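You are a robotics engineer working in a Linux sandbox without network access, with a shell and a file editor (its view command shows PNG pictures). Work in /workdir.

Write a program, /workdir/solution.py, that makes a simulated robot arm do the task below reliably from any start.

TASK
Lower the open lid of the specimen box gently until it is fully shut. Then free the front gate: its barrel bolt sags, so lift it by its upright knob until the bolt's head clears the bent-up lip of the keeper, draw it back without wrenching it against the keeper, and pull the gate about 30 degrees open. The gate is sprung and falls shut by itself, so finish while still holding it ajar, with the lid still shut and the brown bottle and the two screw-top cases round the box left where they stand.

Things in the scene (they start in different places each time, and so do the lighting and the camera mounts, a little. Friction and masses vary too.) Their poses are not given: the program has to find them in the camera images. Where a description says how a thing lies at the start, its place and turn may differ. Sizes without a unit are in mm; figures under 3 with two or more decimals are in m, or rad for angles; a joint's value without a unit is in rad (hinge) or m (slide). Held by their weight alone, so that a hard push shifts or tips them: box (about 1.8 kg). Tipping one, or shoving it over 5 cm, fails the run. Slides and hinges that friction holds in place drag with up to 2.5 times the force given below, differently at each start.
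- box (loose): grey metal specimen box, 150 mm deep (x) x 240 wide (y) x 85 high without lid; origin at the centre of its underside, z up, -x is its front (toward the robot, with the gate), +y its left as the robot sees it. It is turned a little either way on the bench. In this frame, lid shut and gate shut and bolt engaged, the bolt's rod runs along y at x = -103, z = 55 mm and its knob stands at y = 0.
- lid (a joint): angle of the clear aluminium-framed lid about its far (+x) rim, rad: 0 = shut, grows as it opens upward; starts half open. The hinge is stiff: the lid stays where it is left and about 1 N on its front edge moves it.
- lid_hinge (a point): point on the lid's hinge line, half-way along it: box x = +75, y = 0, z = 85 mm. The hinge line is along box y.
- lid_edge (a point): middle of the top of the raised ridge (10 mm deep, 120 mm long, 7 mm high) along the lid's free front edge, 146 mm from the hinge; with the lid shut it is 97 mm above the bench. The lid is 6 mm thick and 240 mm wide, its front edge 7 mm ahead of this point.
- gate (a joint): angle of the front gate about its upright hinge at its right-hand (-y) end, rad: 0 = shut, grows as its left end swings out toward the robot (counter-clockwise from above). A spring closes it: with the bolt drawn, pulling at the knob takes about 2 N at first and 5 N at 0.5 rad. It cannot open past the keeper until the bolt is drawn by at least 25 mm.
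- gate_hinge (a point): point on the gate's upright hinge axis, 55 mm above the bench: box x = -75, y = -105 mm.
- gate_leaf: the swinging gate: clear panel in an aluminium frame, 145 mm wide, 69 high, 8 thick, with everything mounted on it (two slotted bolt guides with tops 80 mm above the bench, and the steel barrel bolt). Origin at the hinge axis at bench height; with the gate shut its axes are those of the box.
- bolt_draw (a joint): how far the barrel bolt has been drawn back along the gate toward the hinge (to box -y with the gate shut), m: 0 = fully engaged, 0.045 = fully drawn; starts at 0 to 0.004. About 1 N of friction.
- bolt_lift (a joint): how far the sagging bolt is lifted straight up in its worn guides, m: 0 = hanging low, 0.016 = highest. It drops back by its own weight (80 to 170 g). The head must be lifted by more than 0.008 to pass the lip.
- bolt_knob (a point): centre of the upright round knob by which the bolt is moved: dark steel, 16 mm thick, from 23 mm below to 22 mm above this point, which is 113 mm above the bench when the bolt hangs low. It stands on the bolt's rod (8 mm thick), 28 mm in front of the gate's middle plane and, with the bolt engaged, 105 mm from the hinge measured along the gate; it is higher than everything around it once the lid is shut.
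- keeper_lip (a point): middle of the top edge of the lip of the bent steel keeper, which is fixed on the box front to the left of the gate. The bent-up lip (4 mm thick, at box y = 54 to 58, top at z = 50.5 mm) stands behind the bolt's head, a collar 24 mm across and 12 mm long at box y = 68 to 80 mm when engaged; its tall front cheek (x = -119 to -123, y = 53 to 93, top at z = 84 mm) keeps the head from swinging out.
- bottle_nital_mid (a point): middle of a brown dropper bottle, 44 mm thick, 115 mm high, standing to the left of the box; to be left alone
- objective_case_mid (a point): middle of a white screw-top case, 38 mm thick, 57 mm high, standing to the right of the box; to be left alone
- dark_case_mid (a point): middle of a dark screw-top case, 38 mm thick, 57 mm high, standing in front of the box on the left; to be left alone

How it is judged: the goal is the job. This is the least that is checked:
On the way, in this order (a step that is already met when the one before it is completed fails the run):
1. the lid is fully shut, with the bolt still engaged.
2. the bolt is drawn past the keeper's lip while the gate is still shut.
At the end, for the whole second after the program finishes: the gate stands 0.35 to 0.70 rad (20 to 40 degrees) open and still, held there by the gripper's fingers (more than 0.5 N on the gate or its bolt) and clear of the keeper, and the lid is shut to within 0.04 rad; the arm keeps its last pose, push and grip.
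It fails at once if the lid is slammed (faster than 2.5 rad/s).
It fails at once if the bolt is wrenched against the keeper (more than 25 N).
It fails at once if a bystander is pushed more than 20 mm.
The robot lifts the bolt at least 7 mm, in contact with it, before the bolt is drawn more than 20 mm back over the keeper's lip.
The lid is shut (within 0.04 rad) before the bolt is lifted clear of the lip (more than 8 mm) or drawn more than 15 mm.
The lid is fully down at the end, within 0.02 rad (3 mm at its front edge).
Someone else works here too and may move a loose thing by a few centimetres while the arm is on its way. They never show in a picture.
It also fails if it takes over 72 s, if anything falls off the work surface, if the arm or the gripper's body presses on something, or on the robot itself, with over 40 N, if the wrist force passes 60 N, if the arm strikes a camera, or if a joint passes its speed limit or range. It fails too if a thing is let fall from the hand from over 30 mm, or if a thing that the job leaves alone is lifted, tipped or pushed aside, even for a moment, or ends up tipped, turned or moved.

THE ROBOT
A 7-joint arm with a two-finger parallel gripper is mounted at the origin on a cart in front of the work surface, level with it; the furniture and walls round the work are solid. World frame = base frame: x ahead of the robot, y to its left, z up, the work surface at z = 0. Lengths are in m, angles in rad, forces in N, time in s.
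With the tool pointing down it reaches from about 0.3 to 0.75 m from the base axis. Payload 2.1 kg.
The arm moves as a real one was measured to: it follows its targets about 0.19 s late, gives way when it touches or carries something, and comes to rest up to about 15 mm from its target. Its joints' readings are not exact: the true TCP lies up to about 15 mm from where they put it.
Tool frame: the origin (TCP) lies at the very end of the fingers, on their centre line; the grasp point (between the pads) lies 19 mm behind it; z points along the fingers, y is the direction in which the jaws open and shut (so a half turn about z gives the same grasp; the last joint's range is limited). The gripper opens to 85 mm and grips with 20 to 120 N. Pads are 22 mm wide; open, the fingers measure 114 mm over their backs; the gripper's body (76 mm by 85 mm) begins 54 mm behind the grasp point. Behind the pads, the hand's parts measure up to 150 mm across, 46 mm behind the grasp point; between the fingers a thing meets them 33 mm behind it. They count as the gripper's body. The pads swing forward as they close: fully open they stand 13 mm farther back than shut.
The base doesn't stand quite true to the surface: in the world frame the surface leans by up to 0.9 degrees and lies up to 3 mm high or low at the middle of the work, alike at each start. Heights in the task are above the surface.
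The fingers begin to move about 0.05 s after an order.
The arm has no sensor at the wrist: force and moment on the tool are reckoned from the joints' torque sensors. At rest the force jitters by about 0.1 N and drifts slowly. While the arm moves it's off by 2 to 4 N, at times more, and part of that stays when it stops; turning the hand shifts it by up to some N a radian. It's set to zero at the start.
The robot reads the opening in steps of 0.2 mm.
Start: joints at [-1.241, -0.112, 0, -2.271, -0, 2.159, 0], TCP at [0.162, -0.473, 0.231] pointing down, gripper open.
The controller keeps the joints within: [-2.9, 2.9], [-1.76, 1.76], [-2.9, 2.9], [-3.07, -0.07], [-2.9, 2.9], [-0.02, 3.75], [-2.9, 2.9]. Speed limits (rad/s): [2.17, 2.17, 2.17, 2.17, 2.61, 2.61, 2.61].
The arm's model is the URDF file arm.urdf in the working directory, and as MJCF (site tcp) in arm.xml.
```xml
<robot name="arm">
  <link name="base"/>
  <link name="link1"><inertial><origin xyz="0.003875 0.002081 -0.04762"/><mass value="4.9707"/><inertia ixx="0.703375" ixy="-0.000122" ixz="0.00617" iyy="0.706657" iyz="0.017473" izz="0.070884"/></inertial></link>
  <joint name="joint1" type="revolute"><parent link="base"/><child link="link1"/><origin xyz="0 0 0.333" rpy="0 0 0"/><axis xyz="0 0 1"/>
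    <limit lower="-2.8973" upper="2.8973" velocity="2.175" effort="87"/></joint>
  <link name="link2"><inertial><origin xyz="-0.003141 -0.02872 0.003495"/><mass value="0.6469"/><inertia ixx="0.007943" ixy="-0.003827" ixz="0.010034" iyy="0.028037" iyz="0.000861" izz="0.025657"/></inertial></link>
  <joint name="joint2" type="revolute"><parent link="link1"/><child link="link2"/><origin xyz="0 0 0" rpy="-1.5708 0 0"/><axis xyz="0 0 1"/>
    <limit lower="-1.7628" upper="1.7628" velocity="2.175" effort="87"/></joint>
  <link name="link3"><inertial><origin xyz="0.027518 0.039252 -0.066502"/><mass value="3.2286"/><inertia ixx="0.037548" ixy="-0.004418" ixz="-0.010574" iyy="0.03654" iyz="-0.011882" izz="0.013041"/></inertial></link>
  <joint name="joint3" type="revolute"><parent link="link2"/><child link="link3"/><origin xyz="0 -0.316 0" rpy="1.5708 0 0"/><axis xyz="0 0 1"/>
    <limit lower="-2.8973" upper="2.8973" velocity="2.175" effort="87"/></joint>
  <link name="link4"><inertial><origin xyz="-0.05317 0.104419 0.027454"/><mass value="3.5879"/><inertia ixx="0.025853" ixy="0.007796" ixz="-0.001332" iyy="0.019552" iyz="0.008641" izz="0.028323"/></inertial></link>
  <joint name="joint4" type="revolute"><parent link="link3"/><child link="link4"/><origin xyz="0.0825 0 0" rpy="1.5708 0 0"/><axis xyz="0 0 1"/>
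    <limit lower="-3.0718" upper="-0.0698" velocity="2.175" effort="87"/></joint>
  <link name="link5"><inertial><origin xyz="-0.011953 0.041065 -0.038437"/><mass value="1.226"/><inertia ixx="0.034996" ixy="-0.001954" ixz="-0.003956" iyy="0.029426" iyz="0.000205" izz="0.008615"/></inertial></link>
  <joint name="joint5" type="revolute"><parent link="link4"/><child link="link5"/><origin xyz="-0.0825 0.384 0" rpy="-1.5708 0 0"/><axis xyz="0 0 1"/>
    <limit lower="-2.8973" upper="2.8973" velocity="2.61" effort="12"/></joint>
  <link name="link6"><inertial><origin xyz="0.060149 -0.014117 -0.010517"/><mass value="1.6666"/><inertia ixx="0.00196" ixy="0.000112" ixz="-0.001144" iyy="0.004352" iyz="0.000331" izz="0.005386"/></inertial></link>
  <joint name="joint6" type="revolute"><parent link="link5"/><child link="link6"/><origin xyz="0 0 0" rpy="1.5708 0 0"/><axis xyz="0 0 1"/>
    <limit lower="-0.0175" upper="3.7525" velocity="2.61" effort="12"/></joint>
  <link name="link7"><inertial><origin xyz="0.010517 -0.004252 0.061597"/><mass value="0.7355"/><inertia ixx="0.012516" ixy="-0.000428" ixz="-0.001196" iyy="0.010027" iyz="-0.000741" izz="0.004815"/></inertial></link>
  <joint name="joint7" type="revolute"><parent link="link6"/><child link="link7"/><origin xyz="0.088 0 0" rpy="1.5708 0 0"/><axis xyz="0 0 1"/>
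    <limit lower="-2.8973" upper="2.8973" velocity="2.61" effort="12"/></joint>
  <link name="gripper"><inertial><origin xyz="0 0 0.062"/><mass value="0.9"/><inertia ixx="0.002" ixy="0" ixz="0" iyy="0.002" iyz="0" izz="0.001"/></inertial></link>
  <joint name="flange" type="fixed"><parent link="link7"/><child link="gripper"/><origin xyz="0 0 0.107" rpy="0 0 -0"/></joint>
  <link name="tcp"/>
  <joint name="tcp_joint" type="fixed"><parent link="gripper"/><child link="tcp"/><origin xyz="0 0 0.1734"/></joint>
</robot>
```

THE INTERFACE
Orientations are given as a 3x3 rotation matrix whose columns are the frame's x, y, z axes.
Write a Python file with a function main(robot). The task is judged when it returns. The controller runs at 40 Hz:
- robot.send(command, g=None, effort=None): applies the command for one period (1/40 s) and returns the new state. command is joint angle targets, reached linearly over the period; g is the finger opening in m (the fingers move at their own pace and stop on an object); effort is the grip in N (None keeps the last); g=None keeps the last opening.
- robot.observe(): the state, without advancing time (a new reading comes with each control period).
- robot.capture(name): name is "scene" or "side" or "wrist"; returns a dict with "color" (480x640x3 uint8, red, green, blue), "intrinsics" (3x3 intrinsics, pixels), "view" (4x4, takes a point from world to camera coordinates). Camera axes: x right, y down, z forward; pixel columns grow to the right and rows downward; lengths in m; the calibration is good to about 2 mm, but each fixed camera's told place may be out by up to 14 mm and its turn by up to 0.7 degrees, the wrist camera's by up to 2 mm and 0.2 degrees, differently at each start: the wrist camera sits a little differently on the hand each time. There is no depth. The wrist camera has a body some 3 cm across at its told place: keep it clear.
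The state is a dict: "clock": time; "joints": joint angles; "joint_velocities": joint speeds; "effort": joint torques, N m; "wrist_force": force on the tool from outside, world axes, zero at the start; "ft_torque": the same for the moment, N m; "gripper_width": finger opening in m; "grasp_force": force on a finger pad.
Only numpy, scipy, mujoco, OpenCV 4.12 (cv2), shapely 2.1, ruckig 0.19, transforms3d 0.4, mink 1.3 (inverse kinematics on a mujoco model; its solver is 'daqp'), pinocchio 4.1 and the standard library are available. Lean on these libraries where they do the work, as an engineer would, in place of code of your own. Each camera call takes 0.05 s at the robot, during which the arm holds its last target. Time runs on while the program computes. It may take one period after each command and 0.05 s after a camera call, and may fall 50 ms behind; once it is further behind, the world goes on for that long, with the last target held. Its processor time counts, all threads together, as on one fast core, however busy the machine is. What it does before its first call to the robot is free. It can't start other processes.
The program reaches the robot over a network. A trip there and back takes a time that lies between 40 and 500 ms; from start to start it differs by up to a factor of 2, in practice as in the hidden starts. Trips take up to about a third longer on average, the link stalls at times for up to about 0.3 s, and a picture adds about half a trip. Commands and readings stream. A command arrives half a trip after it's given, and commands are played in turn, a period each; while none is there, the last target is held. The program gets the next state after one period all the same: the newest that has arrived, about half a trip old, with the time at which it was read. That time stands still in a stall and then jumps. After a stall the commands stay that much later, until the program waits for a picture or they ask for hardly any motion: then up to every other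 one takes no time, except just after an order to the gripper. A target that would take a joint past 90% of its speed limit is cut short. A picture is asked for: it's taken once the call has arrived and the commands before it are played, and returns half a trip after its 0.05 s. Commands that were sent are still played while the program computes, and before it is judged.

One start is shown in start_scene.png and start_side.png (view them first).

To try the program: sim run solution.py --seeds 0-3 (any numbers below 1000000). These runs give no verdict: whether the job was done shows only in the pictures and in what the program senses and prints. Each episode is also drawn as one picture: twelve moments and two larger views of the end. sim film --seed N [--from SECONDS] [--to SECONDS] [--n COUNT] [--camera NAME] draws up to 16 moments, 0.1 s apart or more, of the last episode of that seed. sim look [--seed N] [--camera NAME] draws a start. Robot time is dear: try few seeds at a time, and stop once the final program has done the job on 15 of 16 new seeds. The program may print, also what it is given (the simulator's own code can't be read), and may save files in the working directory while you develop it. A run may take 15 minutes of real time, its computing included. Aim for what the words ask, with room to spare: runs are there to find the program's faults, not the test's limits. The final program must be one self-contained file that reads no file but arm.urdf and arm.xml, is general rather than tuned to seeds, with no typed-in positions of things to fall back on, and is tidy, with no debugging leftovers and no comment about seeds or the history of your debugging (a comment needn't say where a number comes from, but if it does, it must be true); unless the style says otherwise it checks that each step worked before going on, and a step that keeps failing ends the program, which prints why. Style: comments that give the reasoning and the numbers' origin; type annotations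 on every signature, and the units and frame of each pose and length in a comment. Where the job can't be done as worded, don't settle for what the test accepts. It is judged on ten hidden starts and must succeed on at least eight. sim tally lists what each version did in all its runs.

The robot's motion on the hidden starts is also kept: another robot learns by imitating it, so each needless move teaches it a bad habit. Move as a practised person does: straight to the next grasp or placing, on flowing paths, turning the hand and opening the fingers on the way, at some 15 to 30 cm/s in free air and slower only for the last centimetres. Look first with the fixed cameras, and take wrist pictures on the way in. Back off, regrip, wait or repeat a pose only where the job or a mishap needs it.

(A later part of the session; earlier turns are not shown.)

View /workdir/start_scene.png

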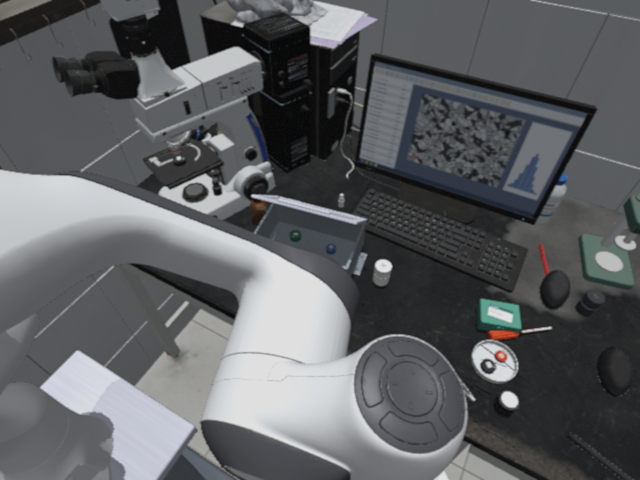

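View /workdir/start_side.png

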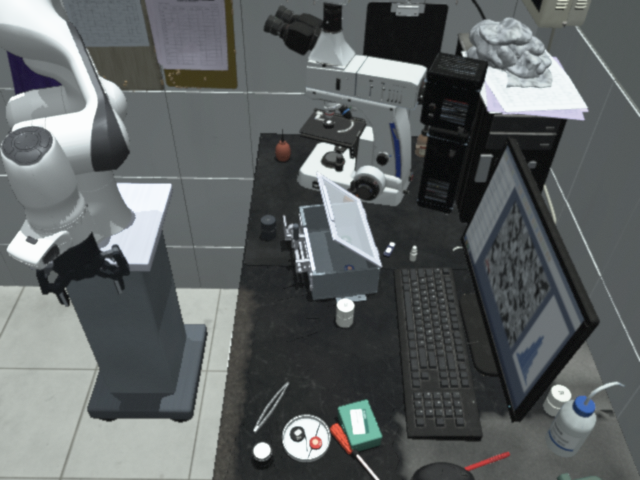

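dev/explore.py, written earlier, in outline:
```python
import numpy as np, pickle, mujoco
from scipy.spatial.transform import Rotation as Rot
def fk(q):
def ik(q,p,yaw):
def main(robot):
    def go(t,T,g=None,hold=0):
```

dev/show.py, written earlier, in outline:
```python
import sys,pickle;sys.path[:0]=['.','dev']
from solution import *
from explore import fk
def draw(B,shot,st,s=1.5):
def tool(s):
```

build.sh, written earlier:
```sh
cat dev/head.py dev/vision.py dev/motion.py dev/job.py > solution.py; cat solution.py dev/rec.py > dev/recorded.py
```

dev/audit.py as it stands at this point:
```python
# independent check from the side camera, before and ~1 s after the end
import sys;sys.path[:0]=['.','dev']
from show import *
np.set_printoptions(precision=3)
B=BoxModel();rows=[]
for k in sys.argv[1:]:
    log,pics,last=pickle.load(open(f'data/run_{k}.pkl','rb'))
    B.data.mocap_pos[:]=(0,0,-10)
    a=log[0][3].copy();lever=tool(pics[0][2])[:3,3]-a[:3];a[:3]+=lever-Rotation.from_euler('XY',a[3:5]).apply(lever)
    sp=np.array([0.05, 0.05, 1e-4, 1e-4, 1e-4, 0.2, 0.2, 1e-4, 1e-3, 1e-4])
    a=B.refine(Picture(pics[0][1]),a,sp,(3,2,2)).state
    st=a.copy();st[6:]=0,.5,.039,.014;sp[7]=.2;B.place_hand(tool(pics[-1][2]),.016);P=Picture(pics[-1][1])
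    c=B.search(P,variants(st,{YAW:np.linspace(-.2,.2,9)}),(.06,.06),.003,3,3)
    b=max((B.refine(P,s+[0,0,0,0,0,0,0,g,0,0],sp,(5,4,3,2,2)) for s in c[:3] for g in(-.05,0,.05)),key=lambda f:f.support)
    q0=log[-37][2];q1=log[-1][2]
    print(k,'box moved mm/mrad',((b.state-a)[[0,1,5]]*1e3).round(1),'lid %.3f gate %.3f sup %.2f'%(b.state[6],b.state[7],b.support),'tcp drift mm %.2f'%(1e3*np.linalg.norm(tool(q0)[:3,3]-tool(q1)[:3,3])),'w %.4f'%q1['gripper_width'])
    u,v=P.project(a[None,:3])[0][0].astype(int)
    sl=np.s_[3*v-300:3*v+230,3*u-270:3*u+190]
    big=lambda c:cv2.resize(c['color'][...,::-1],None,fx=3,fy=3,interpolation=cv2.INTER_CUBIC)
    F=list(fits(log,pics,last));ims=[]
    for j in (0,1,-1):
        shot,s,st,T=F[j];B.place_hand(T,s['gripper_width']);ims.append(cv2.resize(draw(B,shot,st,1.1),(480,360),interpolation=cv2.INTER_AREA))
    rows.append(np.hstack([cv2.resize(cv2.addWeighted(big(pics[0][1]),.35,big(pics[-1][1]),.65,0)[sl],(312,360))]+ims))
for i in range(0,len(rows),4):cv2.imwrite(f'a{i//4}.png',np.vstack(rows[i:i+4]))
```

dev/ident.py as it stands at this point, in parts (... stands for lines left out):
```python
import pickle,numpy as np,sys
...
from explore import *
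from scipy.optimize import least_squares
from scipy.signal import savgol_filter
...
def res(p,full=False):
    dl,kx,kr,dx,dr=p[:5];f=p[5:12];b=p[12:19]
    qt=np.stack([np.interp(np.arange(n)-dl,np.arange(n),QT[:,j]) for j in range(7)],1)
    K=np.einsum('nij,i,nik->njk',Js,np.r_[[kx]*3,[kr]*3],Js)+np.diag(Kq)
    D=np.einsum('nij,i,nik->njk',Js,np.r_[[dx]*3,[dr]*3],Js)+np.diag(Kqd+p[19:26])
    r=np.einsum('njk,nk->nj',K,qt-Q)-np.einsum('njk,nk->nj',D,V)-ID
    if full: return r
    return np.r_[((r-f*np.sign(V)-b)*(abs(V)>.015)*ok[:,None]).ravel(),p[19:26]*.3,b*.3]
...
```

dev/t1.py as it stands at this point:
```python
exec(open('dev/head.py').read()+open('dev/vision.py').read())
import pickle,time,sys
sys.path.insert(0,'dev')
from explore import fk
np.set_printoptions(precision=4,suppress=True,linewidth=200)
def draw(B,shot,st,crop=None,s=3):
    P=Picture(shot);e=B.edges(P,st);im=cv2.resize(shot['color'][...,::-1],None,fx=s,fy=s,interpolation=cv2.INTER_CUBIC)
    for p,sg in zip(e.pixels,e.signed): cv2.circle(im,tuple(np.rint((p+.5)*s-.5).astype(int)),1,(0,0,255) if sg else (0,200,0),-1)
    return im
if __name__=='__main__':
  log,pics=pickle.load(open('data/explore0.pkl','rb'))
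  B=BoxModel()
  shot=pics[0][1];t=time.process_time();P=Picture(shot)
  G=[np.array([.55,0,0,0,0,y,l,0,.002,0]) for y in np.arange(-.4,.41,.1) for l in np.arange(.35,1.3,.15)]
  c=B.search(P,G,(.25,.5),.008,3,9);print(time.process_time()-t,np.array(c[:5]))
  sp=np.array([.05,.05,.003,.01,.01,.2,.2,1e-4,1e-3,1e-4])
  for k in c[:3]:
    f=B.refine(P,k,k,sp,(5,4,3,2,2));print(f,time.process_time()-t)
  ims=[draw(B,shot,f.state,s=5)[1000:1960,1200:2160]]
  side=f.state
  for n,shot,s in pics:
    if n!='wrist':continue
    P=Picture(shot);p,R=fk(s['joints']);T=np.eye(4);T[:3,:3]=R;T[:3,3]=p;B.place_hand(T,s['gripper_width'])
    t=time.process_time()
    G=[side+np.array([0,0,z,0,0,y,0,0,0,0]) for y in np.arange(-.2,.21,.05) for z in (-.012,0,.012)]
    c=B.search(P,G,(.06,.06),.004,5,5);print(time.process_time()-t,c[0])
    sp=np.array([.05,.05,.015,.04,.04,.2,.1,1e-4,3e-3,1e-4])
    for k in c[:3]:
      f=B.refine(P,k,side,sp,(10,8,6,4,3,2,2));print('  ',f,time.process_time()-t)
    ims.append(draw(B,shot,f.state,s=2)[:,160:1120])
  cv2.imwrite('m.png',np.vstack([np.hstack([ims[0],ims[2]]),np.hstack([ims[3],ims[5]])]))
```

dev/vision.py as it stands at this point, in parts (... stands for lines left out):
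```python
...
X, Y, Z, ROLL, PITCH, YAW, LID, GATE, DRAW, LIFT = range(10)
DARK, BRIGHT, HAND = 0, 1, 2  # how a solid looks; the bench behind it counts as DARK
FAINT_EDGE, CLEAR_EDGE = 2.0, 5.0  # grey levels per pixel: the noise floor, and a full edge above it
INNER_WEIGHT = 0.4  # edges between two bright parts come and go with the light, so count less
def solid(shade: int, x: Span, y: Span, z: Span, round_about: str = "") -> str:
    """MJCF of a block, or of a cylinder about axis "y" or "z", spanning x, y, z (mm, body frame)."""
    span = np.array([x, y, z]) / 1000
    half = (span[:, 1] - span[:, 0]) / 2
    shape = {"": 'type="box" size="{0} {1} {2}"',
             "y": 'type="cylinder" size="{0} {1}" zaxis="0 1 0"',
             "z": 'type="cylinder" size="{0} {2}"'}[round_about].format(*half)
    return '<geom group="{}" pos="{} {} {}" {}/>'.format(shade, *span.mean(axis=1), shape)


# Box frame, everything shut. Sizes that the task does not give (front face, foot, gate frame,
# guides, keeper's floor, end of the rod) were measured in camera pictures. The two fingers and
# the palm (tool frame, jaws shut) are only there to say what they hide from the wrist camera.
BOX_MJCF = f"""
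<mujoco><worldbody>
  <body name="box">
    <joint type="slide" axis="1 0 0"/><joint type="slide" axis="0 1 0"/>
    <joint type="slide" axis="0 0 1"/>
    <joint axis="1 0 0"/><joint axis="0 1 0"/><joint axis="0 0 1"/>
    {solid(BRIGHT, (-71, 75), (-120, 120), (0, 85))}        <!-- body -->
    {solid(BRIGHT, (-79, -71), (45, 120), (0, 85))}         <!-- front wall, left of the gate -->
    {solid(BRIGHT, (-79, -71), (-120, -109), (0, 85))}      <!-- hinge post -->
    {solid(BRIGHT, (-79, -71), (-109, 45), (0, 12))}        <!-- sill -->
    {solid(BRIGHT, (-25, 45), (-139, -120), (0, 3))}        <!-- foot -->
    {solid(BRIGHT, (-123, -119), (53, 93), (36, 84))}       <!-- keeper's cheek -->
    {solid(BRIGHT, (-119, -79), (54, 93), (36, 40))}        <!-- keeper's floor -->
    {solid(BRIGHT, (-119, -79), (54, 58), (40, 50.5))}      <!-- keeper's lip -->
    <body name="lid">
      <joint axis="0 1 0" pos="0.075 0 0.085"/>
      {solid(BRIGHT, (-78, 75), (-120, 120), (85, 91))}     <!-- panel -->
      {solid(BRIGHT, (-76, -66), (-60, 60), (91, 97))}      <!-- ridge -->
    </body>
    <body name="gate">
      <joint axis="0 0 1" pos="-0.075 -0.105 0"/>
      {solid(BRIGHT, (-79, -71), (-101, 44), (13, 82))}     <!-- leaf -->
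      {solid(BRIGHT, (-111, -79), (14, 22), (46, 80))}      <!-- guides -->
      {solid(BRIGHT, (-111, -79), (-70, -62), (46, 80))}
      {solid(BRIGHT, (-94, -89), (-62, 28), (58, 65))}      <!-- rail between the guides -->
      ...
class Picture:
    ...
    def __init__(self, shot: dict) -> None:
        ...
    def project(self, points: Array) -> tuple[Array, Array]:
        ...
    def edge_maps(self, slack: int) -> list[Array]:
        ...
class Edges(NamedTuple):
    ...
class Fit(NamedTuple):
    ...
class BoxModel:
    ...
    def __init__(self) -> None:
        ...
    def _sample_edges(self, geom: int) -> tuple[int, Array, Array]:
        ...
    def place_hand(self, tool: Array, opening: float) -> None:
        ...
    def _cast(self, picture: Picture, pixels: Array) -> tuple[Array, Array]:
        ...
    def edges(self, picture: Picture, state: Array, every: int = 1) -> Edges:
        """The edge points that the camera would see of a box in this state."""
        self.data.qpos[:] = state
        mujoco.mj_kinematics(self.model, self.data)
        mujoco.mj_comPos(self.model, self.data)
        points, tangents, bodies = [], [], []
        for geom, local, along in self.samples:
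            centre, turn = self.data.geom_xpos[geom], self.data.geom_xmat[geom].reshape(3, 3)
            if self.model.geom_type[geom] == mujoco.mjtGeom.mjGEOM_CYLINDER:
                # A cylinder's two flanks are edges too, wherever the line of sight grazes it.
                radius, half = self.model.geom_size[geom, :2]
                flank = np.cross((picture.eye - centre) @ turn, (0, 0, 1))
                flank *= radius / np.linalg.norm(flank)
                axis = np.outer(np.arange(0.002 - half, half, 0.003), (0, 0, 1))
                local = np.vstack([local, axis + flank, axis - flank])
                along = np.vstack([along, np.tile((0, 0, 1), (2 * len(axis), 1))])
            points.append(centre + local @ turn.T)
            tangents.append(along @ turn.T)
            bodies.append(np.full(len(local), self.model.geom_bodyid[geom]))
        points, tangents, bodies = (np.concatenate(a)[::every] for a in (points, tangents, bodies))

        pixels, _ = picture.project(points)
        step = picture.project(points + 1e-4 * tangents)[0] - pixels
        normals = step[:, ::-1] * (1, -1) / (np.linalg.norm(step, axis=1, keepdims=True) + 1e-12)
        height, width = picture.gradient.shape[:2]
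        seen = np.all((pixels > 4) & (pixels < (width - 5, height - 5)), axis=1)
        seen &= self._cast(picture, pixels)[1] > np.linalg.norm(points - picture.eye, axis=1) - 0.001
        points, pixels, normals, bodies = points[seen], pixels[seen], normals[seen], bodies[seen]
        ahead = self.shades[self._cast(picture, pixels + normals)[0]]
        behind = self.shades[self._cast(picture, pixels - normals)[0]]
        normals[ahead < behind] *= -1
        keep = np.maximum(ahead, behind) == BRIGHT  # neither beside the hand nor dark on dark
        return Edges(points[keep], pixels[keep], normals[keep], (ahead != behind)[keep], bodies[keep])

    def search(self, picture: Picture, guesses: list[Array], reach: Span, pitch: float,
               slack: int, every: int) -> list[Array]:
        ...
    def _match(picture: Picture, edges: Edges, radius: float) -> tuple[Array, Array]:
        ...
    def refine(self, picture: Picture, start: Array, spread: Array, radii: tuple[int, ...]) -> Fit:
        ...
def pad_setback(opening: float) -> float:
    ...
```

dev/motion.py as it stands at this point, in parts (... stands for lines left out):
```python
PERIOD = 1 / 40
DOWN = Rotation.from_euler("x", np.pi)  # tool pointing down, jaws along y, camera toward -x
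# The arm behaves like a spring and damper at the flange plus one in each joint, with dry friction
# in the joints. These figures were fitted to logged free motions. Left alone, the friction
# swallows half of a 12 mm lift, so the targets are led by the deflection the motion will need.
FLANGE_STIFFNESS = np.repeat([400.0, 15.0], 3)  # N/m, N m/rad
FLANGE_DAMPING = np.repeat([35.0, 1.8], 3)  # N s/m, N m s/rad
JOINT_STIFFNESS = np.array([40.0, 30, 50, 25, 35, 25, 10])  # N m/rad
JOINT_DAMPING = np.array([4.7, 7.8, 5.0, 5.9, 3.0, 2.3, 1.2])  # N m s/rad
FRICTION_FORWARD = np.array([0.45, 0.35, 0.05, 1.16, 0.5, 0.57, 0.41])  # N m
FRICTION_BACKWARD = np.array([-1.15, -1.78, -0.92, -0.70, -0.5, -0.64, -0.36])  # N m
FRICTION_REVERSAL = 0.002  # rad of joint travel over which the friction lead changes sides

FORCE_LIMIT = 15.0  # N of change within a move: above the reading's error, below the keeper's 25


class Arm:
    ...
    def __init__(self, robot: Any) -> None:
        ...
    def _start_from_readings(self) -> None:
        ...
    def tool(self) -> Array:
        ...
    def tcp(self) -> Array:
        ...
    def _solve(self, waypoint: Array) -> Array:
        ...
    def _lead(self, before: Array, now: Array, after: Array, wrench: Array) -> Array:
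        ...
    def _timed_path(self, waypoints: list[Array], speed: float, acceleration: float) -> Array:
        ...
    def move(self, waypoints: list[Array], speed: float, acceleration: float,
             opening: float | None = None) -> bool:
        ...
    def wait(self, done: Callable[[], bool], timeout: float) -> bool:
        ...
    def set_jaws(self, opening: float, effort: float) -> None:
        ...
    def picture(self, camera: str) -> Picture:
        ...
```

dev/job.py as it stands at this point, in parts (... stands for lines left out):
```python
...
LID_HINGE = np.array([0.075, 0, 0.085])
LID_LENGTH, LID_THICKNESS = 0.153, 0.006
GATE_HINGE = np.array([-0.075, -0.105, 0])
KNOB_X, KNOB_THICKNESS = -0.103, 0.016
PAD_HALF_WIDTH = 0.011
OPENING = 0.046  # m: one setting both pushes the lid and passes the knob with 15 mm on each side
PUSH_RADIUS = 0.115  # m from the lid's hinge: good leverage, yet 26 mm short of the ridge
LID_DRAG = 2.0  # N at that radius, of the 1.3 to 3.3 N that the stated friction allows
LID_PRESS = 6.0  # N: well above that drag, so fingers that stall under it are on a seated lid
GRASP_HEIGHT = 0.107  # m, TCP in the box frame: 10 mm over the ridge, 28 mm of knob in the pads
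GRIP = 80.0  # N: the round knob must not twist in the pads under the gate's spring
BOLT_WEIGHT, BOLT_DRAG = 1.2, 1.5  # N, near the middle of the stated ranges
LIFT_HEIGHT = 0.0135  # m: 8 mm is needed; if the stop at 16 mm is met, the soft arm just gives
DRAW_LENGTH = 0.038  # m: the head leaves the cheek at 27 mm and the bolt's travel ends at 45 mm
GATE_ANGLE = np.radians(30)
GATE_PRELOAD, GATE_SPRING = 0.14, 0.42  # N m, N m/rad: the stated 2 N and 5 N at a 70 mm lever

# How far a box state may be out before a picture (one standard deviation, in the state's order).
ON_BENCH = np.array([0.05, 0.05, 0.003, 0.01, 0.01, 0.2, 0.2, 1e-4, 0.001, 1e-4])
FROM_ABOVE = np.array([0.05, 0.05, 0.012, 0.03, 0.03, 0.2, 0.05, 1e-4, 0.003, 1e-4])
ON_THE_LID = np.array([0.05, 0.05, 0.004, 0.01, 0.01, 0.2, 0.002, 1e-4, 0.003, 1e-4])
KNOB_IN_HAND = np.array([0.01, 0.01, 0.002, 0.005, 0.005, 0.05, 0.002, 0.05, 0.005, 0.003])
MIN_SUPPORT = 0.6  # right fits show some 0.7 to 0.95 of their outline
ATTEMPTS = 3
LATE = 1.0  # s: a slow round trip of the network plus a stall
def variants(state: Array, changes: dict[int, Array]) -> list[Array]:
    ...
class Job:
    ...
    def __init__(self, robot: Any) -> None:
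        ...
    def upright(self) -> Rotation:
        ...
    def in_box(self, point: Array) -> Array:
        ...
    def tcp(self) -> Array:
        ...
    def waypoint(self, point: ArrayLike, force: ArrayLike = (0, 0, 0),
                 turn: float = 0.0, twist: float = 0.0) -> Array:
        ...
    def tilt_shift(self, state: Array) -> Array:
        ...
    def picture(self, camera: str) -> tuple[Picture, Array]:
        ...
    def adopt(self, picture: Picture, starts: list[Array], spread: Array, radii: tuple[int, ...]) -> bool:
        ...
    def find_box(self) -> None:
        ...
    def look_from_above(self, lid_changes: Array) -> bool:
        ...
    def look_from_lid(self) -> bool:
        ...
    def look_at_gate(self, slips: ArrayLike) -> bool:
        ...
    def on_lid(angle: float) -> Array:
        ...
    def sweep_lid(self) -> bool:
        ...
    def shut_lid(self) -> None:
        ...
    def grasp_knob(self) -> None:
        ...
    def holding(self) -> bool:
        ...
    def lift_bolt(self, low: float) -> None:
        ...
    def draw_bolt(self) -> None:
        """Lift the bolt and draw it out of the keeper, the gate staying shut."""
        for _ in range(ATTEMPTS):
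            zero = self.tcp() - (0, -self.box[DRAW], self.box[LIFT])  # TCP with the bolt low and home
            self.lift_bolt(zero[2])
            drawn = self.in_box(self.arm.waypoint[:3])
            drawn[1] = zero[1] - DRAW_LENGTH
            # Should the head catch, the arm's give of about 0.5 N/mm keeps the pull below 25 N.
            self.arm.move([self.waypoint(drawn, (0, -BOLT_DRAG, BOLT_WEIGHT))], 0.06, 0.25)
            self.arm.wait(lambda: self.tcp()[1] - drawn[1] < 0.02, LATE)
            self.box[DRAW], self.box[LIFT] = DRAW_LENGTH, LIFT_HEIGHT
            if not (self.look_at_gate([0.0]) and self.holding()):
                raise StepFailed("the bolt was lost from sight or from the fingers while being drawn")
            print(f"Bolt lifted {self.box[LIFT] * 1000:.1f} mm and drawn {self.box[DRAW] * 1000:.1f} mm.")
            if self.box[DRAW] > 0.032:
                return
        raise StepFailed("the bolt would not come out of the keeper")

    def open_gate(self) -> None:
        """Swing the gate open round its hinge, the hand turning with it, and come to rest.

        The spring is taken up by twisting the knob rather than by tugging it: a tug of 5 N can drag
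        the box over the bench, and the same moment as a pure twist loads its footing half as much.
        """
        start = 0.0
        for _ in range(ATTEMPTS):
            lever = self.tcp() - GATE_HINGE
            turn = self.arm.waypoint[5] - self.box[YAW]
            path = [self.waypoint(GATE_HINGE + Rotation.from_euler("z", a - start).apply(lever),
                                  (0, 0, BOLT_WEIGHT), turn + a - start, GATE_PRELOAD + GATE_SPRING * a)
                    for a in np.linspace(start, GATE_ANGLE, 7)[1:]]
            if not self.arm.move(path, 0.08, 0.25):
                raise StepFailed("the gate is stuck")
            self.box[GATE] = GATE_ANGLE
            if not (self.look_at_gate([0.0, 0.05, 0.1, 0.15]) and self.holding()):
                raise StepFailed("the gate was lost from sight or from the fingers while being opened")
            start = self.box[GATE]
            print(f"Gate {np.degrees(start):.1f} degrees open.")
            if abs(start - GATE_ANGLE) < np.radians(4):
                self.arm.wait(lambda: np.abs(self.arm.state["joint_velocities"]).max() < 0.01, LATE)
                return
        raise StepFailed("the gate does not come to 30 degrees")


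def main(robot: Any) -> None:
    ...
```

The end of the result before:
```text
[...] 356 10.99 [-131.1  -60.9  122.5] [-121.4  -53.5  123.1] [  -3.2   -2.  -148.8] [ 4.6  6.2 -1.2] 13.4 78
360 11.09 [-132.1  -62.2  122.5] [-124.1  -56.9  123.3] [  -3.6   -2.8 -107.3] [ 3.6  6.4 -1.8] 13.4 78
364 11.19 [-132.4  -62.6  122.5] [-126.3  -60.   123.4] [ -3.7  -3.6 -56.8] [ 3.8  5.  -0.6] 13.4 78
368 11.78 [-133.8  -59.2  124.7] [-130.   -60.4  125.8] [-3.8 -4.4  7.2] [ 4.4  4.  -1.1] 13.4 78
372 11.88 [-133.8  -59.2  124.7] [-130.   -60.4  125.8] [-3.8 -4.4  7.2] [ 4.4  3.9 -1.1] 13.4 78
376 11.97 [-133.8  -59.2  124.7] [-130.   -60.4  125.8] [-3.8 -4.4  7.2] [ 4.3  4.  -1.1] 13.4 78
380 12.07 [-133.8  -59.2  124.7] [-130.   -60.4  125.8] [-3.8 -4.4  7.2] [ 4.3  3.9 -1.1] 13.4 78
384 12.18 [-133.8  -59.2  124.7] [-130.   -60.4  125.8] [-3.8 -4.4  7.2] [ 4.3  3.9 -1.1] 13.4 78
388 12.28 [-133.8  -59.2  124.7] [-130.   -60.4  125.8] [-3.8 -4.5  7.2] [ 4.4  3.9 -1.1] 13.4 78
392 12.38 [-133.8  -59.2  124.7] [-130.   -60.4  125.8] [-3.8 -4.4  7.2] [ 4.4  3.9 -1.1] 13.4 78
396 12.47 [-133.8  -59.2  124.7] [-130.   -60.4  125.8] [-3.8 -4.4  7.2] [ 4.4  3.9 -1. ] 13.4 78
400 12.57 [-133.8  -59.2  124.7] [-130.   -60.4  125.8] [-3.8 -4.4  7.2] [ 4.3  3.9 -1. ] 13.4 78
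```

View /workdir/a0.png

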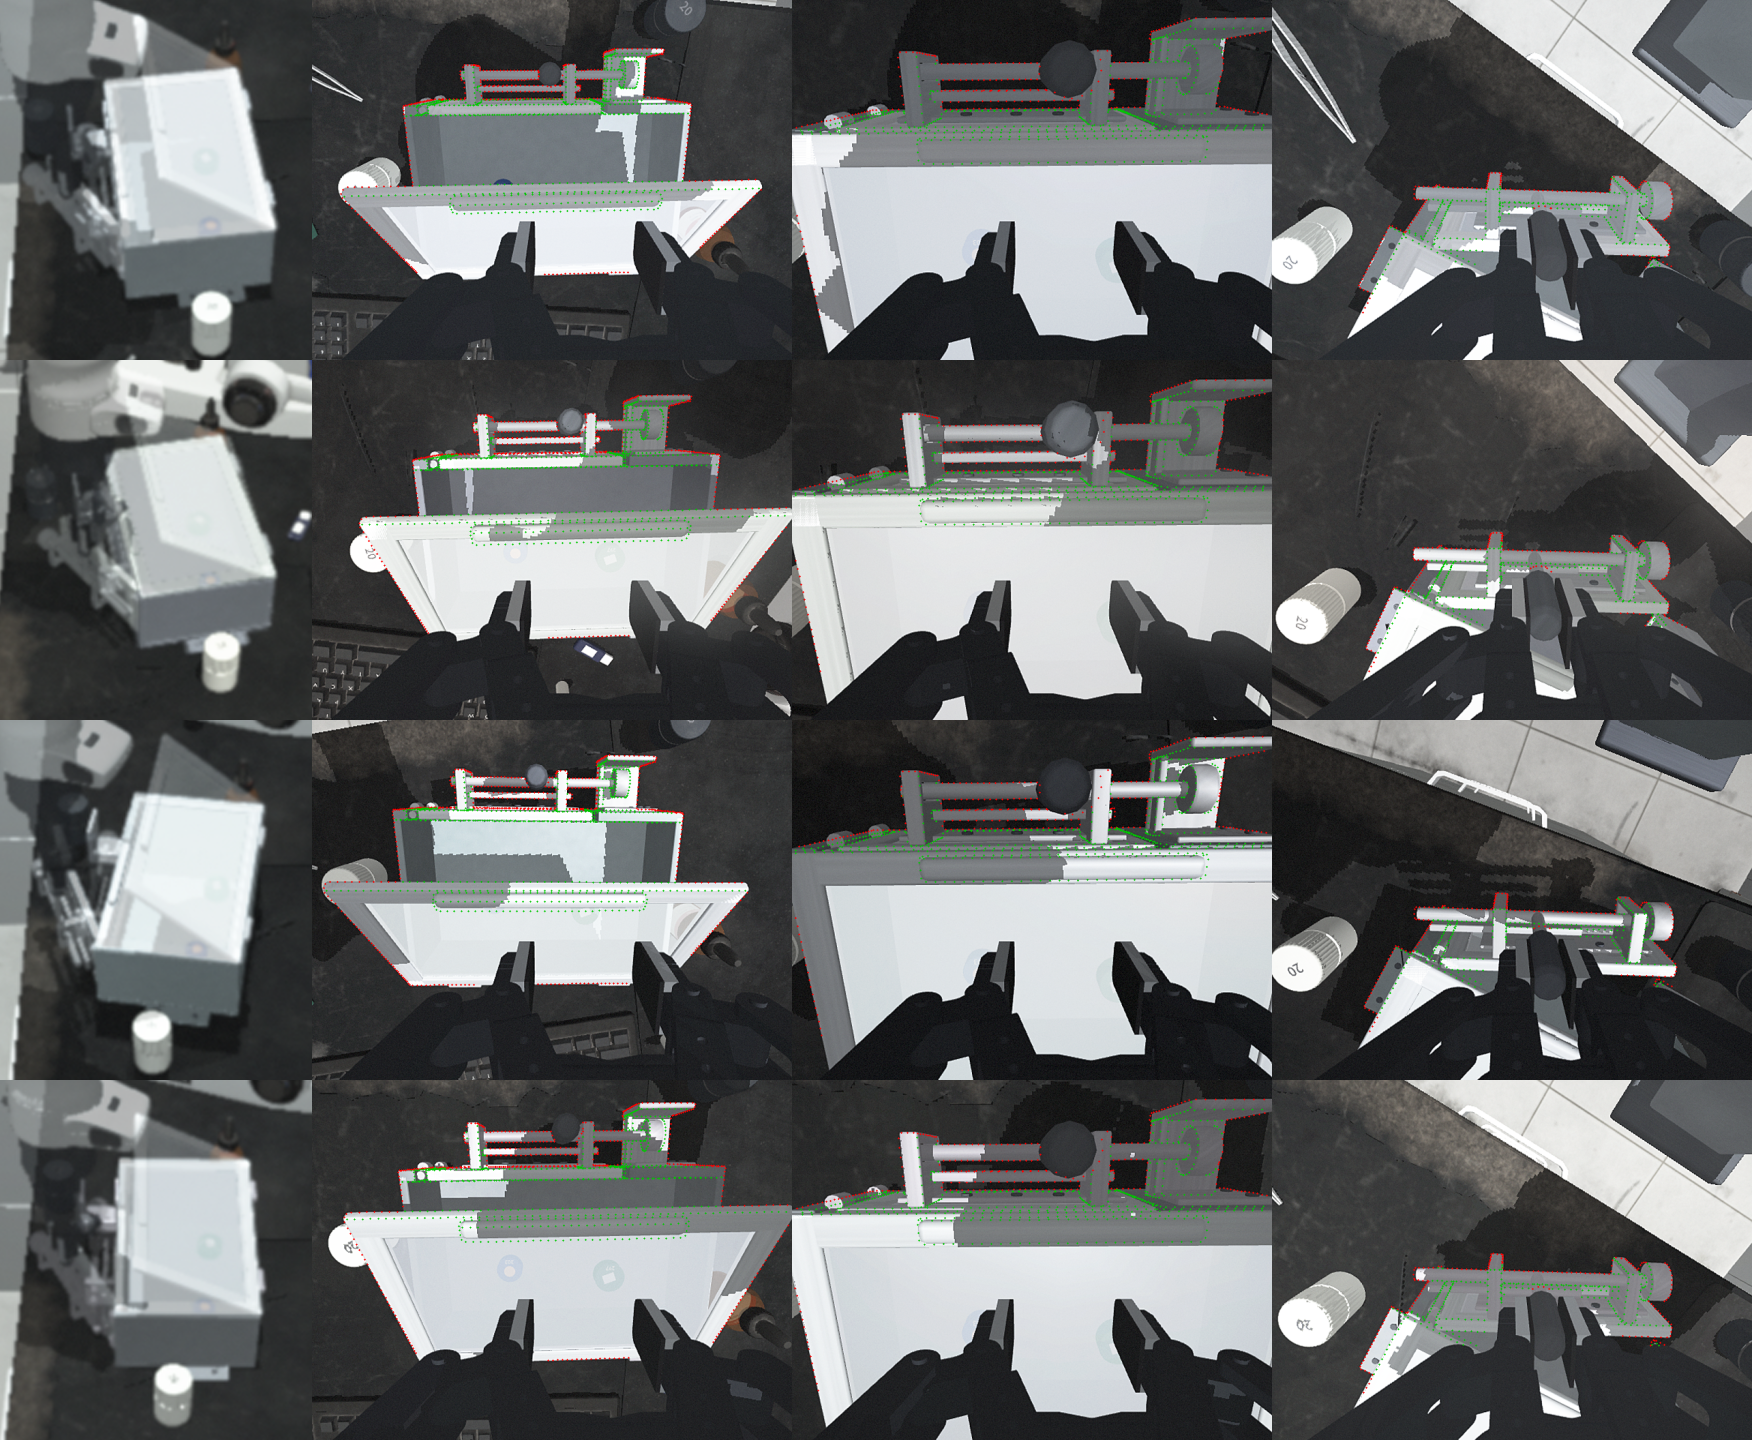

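```bash
cd /workdir; export OMP_NUM_THREADS=1 OPENBLAS_NUM_THREADS=1; cat > dev/ident2.py <<'E'
import pickle,numpy as np,sys
sys.path.insert(0,'dev')
from explore import *
from scipy.optimize import least_squares
from scipy.signal import savgol_filter
np.set_printoptions(precision=3,suppress=True,linewidth=200)
Kq=np.array([40,30,50,25,35,25,10.]);Kqd=np.array([4.7, 7.8, 5.0, 5.9, 3.0, 2.3, 1.2])
for k in sys.argv[1:]:
  log,pics,_=pickle.load(open(f'data/run_{k}.pkl','rb'))
  QT=np.array([l[0] for l in log]);Q=np.array([l[2]['joints'] for l in log]);V=np.array([l[2]['joint_velocities'] for l in log])
  A=savgol_filter(V,7,2,deriv=1,delta=.025,axis=0);Js=[];ID=[]
  for q,v,a in zip(Q,V,A):
    d.qpos[:]=q;d.qvel[:]=0;mujoco.mj_forward(m,d);g=d.qfrc_bias.copy();d.qvel[:]=v;mujoco.mj_forward(m,d)
    Jf=np.zeros((6,7)); mujoco.mj_jacBody(m,d,Jf[:3],Jf[3:],m.body('gripper').id);Js.append(Jf)
    Ma=np.zeros(7);mujoco.mj_mulM(m,d,Ma,a);ID.append(Ma+d.qfrc_bias-g)
  Js=np.array(Js);ID=np.array(ID);n=len(Q);ok=np.zeros(n,bool);a,b=pics[1][4],pics[2][4]
  ok[12:a-4]=1;ok[a+12:a+42]=1;ok[b+26:b+55]=1
  K=np.einsum('nij,i,nik->njk',Js,np.repeat([400,15],3),Js)+np.diag(Kq)
  D=np.einsum('nij,i,nik->njk',Js,np.repeat([35,1.8],3),Js)+np.diag(Kqd)
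  def tq(dl):
    qt=np.stack([np.interp(np.arange(n)-dl,np.arange(n),QT[:,j]) for j in range(7)],1)
    return np.einsum('njk,nk->nj',K,qt-Q)-np.einsum('njk,nk->nj',D,V)-ID
  def res(p):
    return np.r_[((tq(p[0])-np.where(V>0,p[1:8],p[8:15]))*(abs(V)>.008)*ok[:,None]).ravel()]
  s=least_squares(res,np.r_[9,np.zeros(14)],loss='soft_l1',f_scale=.1)
  print(k,s.x[0].round(2),s.x[1:8],s.x[8:],np.std(s.fun[s.fun!=0]).round(3),((V>.008)*ok[:,None]).sum(0),((V<-.008)*ok[:,None]).sum(0))
E
python dev/ident2.py 3950035411 810528077 860691172 467438513
cat > dev/g.py <<'E'
import sys;sys.path[:0]=['.','dev']
from show import *
B=BoxModel();ims=[]
for k in sys.argv[1:]:
    log,pics,last=pickle.load(open(f'data/run_{k}.pkl','rb'))
    shot,s,st,T=list(fits(log,pics,last))[0];B.place_hand(T,s['gripper_width']);P=Picture(shot)
    e=B.edges(P,st);o,c=B._match(P,e,4);im=cv2.resize(shot['color'][:380,:,::-1],None,fx=2.6,fy=2.6,interpolation=cv2.INTER_CUBIC)
    for p,nn,oo,cc in zip(*(a[e.signed] for a in (e.pixels,e.normals,o,c))):
        cv2.circle(im,tuple(np.rint((p+.5)*2.6-.5).astype(int)),2,(0,255,0) if cc>.5 and abs(oo)<1.5 else (0,0,255) if cc>.5 else (255,100,0),-1)
    ims.append(im)
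cv2.imwrite('m.png',np.vstack(ims))
E
python dev/g.py 860691172 467438513
```

View /workdir/m.png

```text
3950035411 9.33 [0.423 0.448 0.421 1.149 1.243 0.594 0.431] [-1.143 -1.731 -0.853 -0.74  -1.235 -0.652 -0.442] 0.126 [95 78 69 78 26 43 26] [26 37  6 38 48 44 92]
810528077 11.95 [0.548 0.438 0.531 1.112 1.259 0.601 0.425] [-1.006 -1.64  -0.776 -0.741 -1.223 -0.654 -0.439] 0.087 [103  76  94  70  49  81  24] [ 28  51   8  59  49  26 104]
860691172 8.63 [0.473 0.445 0.463 1.14  1.272 0.596 0.432] [-1.059 -1.645 -0.864 -0.722 -1.187 -0.647 -0.429] 0.076 [95 77 86 74 43 40 27] [24 45 20 49 50 40 95]
467438513 9.96 [0.488 0.464 0.481 1.105 1.261 0.6   0.421] [-1.069 -1.652 -0.812 -0.723 -1.208 -0.657 -0.436] 0.079 [91 74 81 61 37 89 23] [30 42 14 58 51 21 95]
```

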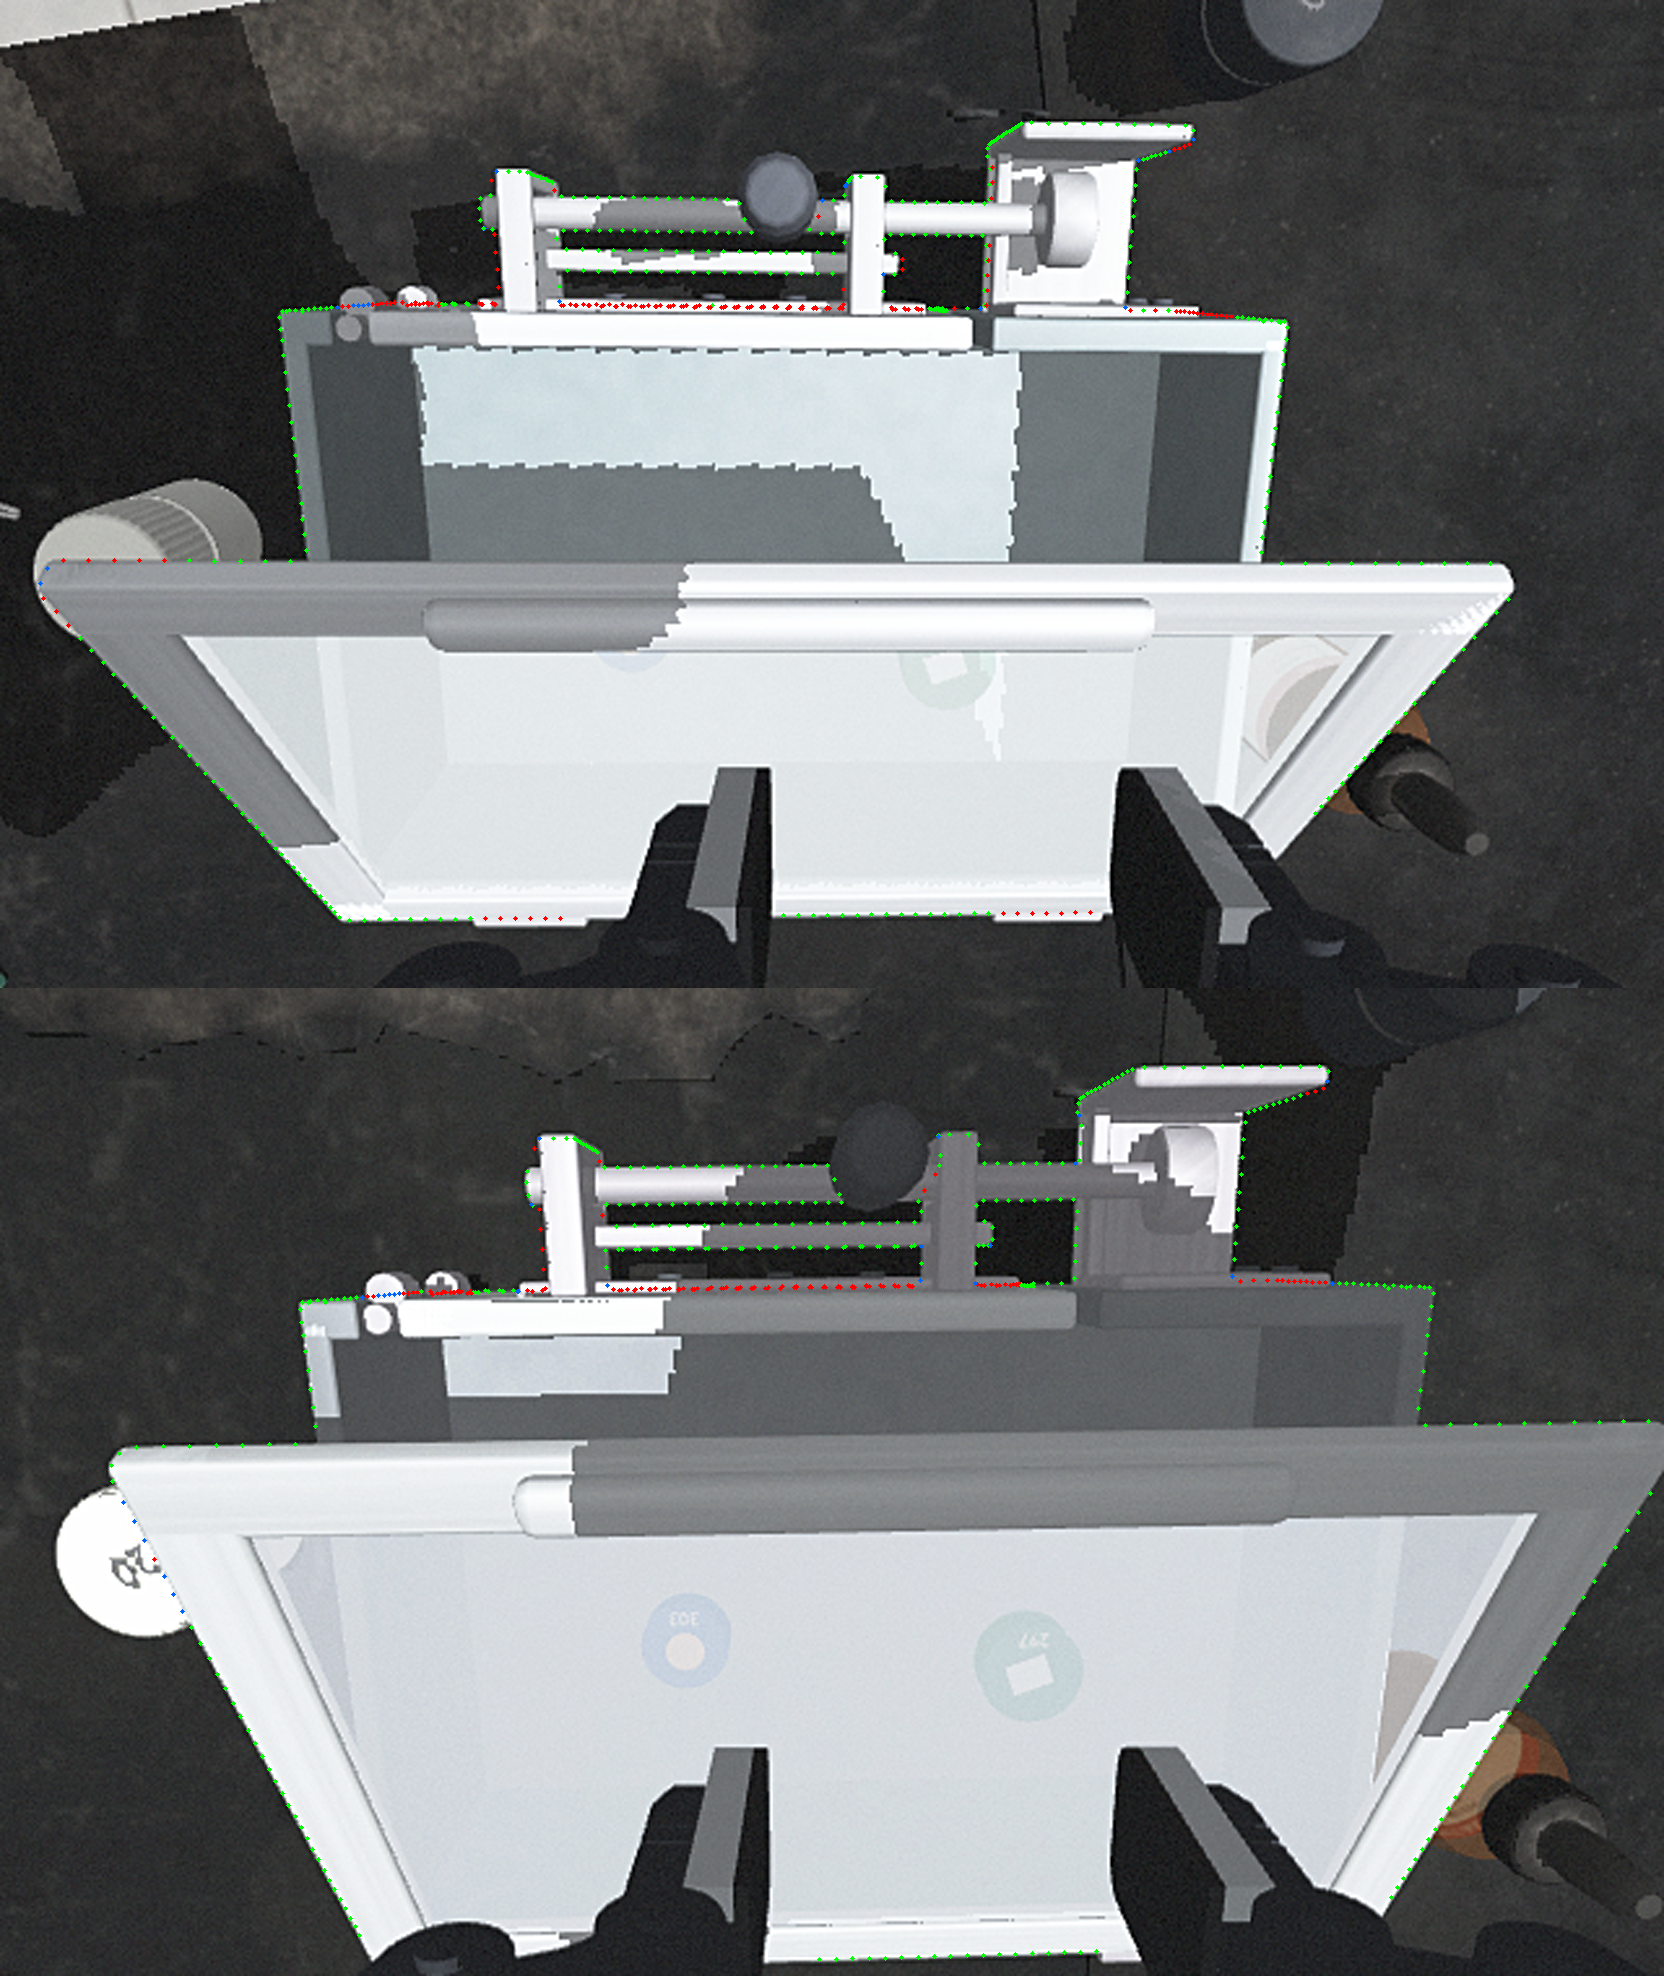

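```bash
cd /workdir; export OMP_NUM_THREADS=1 OPENBLAS_NUM_THREADS=1; python - <<'E'
s=open('dev/vision.py').read()
s=s.replace('''    <body name="lid">''','''    {solid(BRIGHT, (-82, -79), (54, 100), (36, 78))}        <!-- keeper's back plate -->
    {solid(BRIGHT, (-85, -76), (-110, -101), (22, 34), "z")}  <!-- hinge knuckles -->
    {solid(BRIGHT, (-85, -76), (-110, -101), (62, 74), "z")}
    <body name="lid">''')
s=s.replace('''(-70, -62), (46, 80))}
''','''(-69, -61), (46, 80))}
      {solid(BRIGHT, (-82, -79), (-76, 32), (46, 68))}      <!-- their back plate -->
''').replace('(-62, 28), (58, 65)','(-61, 27), (58, 65)')
s=s.replace('''        keep = np.maximum(ahead, behind) == BRIGHT  # neither beside the hand nor dark on dark
        return Edges(points[keep], pixels[keep], normals[keep], (ahead != behind)[keep], bodies[keep])''','''        signed = ahead != behind
        keep = np.flatnonzero(np.maximum(ahead, behind) == BRIGHT)  # not beside the hand, nor dark on dark
        # Edges seen end on crowd many points into one spot: keep one of each kind per 3 pixels.
        spots = (pixels[keep] // 3) @ (2, 2 * width) + signed[keep]
        keep = keep[np.unique(spots, return_index=True)[1]]
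        return Edges(points[keep], pixels[keep], normals[keep], signed[keep], bodies[keep])''')
s=s.replace("(front face, foot, gate frame,\n# guides, keeper's floor, end of the rod) were measured in camera pictures.","(front face, foot, gate frame,\n# guides, plates, end of the rod) were measured or estimated in pictures.")
open('dev/vision.py','w').write(s)
s=open('dev/motion.py').read()
s=s.replace('[0.45, 0.35, 0.05, 1.16, 0.5, 0.57, 0.41]','[0.48, 0.44, 0.47, 1.12, 1.25, 0.59, 0.42]').replace('[-1.15, -1.78, -0.92, -0.70, -0.5, -0.64, -0.36]','[-1.07, -1.67, -0.83, -0.72, -1.21, -0.65, -0.42]')
open('dev/motion.py','w').write(s)
s=open('dev/job.py').read()
s=s.replace('DRAW_LENGTH = 0.038','DRAW_LENGTH = 0.036').replace('self.box[DRAW] > 0.032','self.box[DRAW] > 0.031')
a=s.index('        The spring is taken up');b=s.index('            if not self.arm.move(path, 0.08')
s=s[:a]+'''        A tug of 5 N at the knob can drag the box over the bench. So the spring is taken up by
        twisting the knob, which loads the box's footing about half as much, and the bolt is let
        down on the way, so that the box keeps all its weight on the bench.
        """
        for _ in range(ATTEMPTS):
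            lever = self.tcp() - GATE_HINGE
            start, turn = self.box[GATE], self.arm.waypoint[5] - self.box[YAW]
            path = []
            for share in np.linspace(0, 1, 7)[1:]:
                swing = share * (GATE_ANGLE - start)
                point = GATE_HINGE + Rotation.from_euler("z", swing).apply(lever)
                point[2] -= share * self.box[LIFT]
                twist = GATE_PRELOAD + GATE_SPRING * (start + swing)
                path.append(self.waypoint(point, turn=turn + swing, twist=twist))
'''+s[b:]
s=s.replace('            self.box[GATE] = GATE_ANGLE\n','            self.box[GATE], self.box[LIFT] = GATE_ANGLE, 0.0\n')
s=s.replace('''            start = self.box[GATE]
            print(f"Gate {np.degrees(start):.1f} degrees open.")
            if abs(start - GATE_ANGLE) < np.radians(4):''','''            print(f"Gate {np.degrees(self.box[GATE]):.1f} degrees open.")
            if abs(self.box[GATE] - GATE_ANGLE) < np.radians(5):''')
open('dev/job.py','w').write(s)
E
sh dev/build.sh
cat > dev/stress.py <<'E'
import sys,time;sys.path[:0]=['.','dev']
from show import *
np.set_printoptions(precision=2)
class R:
    def observe(s): return s.st
    def capture(s,n): return s.shot
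rng=np.random.default_rng(1)
sup=[]
_rf=BoxModel.refine
def rf(self,*a): f=_rf(self,*a);sup.append(f.support);return f
BoxModel.refine=rf
for k in sys.argv[2:]:
    log,pics,last=pickle.load(open(f'data/run_{k}.pkl','rb'))
    r=R();r.st=pics[0][2];J=Job(r);r.shot=pics[0][1];sup.clear();t=time.process_time();J.find_box();print(k,'side %.2f t %.2f'%(max(sup),time.process_time()-t))
    for j,fn,rad,yw in((1,lambda:J.look_from_above(np.zeros(1)),.05,.15),(2,J.look_from_lid,.04,.12),(3,lambda:J.look_at_gate([0.]),.003,.01),(4,lambda:J.look_at_gate([0,.05,.1,.15]),.003,.01)):
        n,r.shot,r.st,b,_=pics[j];J.box=b.copy();sup.clear();t=time.process_time();fn();ref=J.box.copy();s0=max(sup);t=time.process_time()-t;bad=[];mn=1
        for i in range(int(sys.argv[1])):
            a=rng.uniform(0,7);J.box=b+np.r_[rad*np.cos(a),rad*np.sin(a),rng.normal()*rad*.08,rng.normal(size=2)*rad*.1,rng.uniform(-yw,yw),rng.normal()*.02*(j==1),0,0,0];sup.clear()
            ok=fn();e=(J.box-ref)*1e3;mn=min(mn,max(sup))
            if not ok or max(abs(e[[0,1,2,8,9]]))>2 or max(abs(e[3:8]))>15: bad.append((ok,round(max(sup),2),e.round(0)))
        print('  ',j,'sup %.2f min %.2f t %.2f'%(s0,mn,t),(ref[3:]*1e3).round(1),*bad,sep='\n      ' if bad else ' ')
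E
python dev/stress.py 12 3950035411 810528077 860691172 467438513
```

```text
3950035411 side 0.85 t 0.23
   1 sup 0.91 min 0.91 t 0.13 [-29.6 -17.3  86.8 699.9   0.    0.8  -0. ]
   2 sup 0.85 min 0.85 t 0.08 [-32.8 -24.7  93.1  -0.1   0.    1.2  -0. ]
   3 sup 0.93 min 0.93 t 0.02 [-32.9 -24.9  92.1   0.2  -0.7  36.5  13.1]
   4 sup 0.89 min 0.86 t 0.07 [-31.  -25.5  96.6   0.4 486.3  38.6  13.7]
810528077 side 0.84 t 0.22
   1 sup 0.94 min 0.94 t 0.13 [-19.6 -19.2 157.8 577.3   0.    0.6  -0. ]
   2 sup 0.88 min 0.85 t 0.08 [-18.5 -26.2 163.4   0.1   0.    1.2  -0. ]
  
      3
      sup 0.92 min 0.73 t 0.02
      [-20.7 -25.7 163.3   0.2   0.7  38.3  14.6]
      (True, 0.84, array([ 0.,  0.,  1., -1., -1.,  3., -0., -5.,  0., -2.]))
      (True, 0.73, array([ 0.,  0.,  3., -1.,  2.,  2.,  0., -2.,  0., -5.]))
      (True, 0.85, array([ 0.,  0.,  1., -1., -1.,  3., -0., -5.,  0., -2.]))
The picture shows only 34% of the box's outline.
The picture shows only 35% of the box's outline.
  
      4
      sup 0.86 min 0.34 t 0.07
      [-17.8 -24.4 209.6   0.4 462.1  40.8  16.9]
      (True, 0.72, array([ 0., -0.,  0., -1., -0., -2., -0.,  1., -7.,  0.]))
      (True, 0.72, array([-0., -0.,  0.,  0., -0.,  0.,  0., -0., -6.,  0.]))
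      (False, 0.34, array([ -1.,  -3.,   1.,  -4.,  -1., -42.,  -0.,  61.,  -2.,  -2.]))
      (False, 0.35, array([ -1.,  -2.,   1.,  -4.,  -2., -50.,  -0.,  61.,  -2.,  -2.]))
860691172 side 0.84 t 0.21
  
      1
      sup 0.89 min 0.72 t 0.13
      [ -21.8  -14.6 -181.5  689.7    0.     2.2   -0. ]
      (True, 0.78, array([ -3.,  -0.,   1.,   0., -19.,  -1., -15.,  -0.,  -0.,   0.]))
      (True, 0.72, array([-0.,  0., -0., -1., -1.,  0., 20., -0., -0., -0.]))
   2 sup 0.88 min 0.83 t 0.08 [ -25.9  -18.4 -175.6    0.3    0.     2.8   -0. ]
  
      3
      sup 0.95 min 0.87 t 0.03
      [ -33.3  -22.8 -176.4   -0.    -1.8   38.9   14.4]
      (True, 0.9, array([ 0., -0.,  1.,  0.,  1.,  3., -0., -6.,  0., -2.]))
      (True, 0.88, array([ 0.,  0.,  1.,  1.,  0.,  3.,  0., -6.,  0., -2.]))
   4 sup 0.80 min 0.79 t 0.09 [ -33.1  -22.9 -161.7    0.1  485.8   42.4   15.1]
467438513 side 0.81 t 0.23
   1 sup 0.94 min 0.93 t 0.14 [-26.7 -17.1   3.1 490.5   0.    0.7   0. ]
   2 sup 0.87 min 0.86 t 0.10 [-29.7 -25.    8.1  -0.1   0.    1.4   0. ]
   3 sup 0.93 min 0.92 t 0.03 [-31.3 -26.3   7.2   0.2   0.   37.4  13.8]
   4 sup 0.83 min 0.83 t 0.09 [-30.5 -27.1  18.2   0.2 489.2  39.8  14. ]
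```

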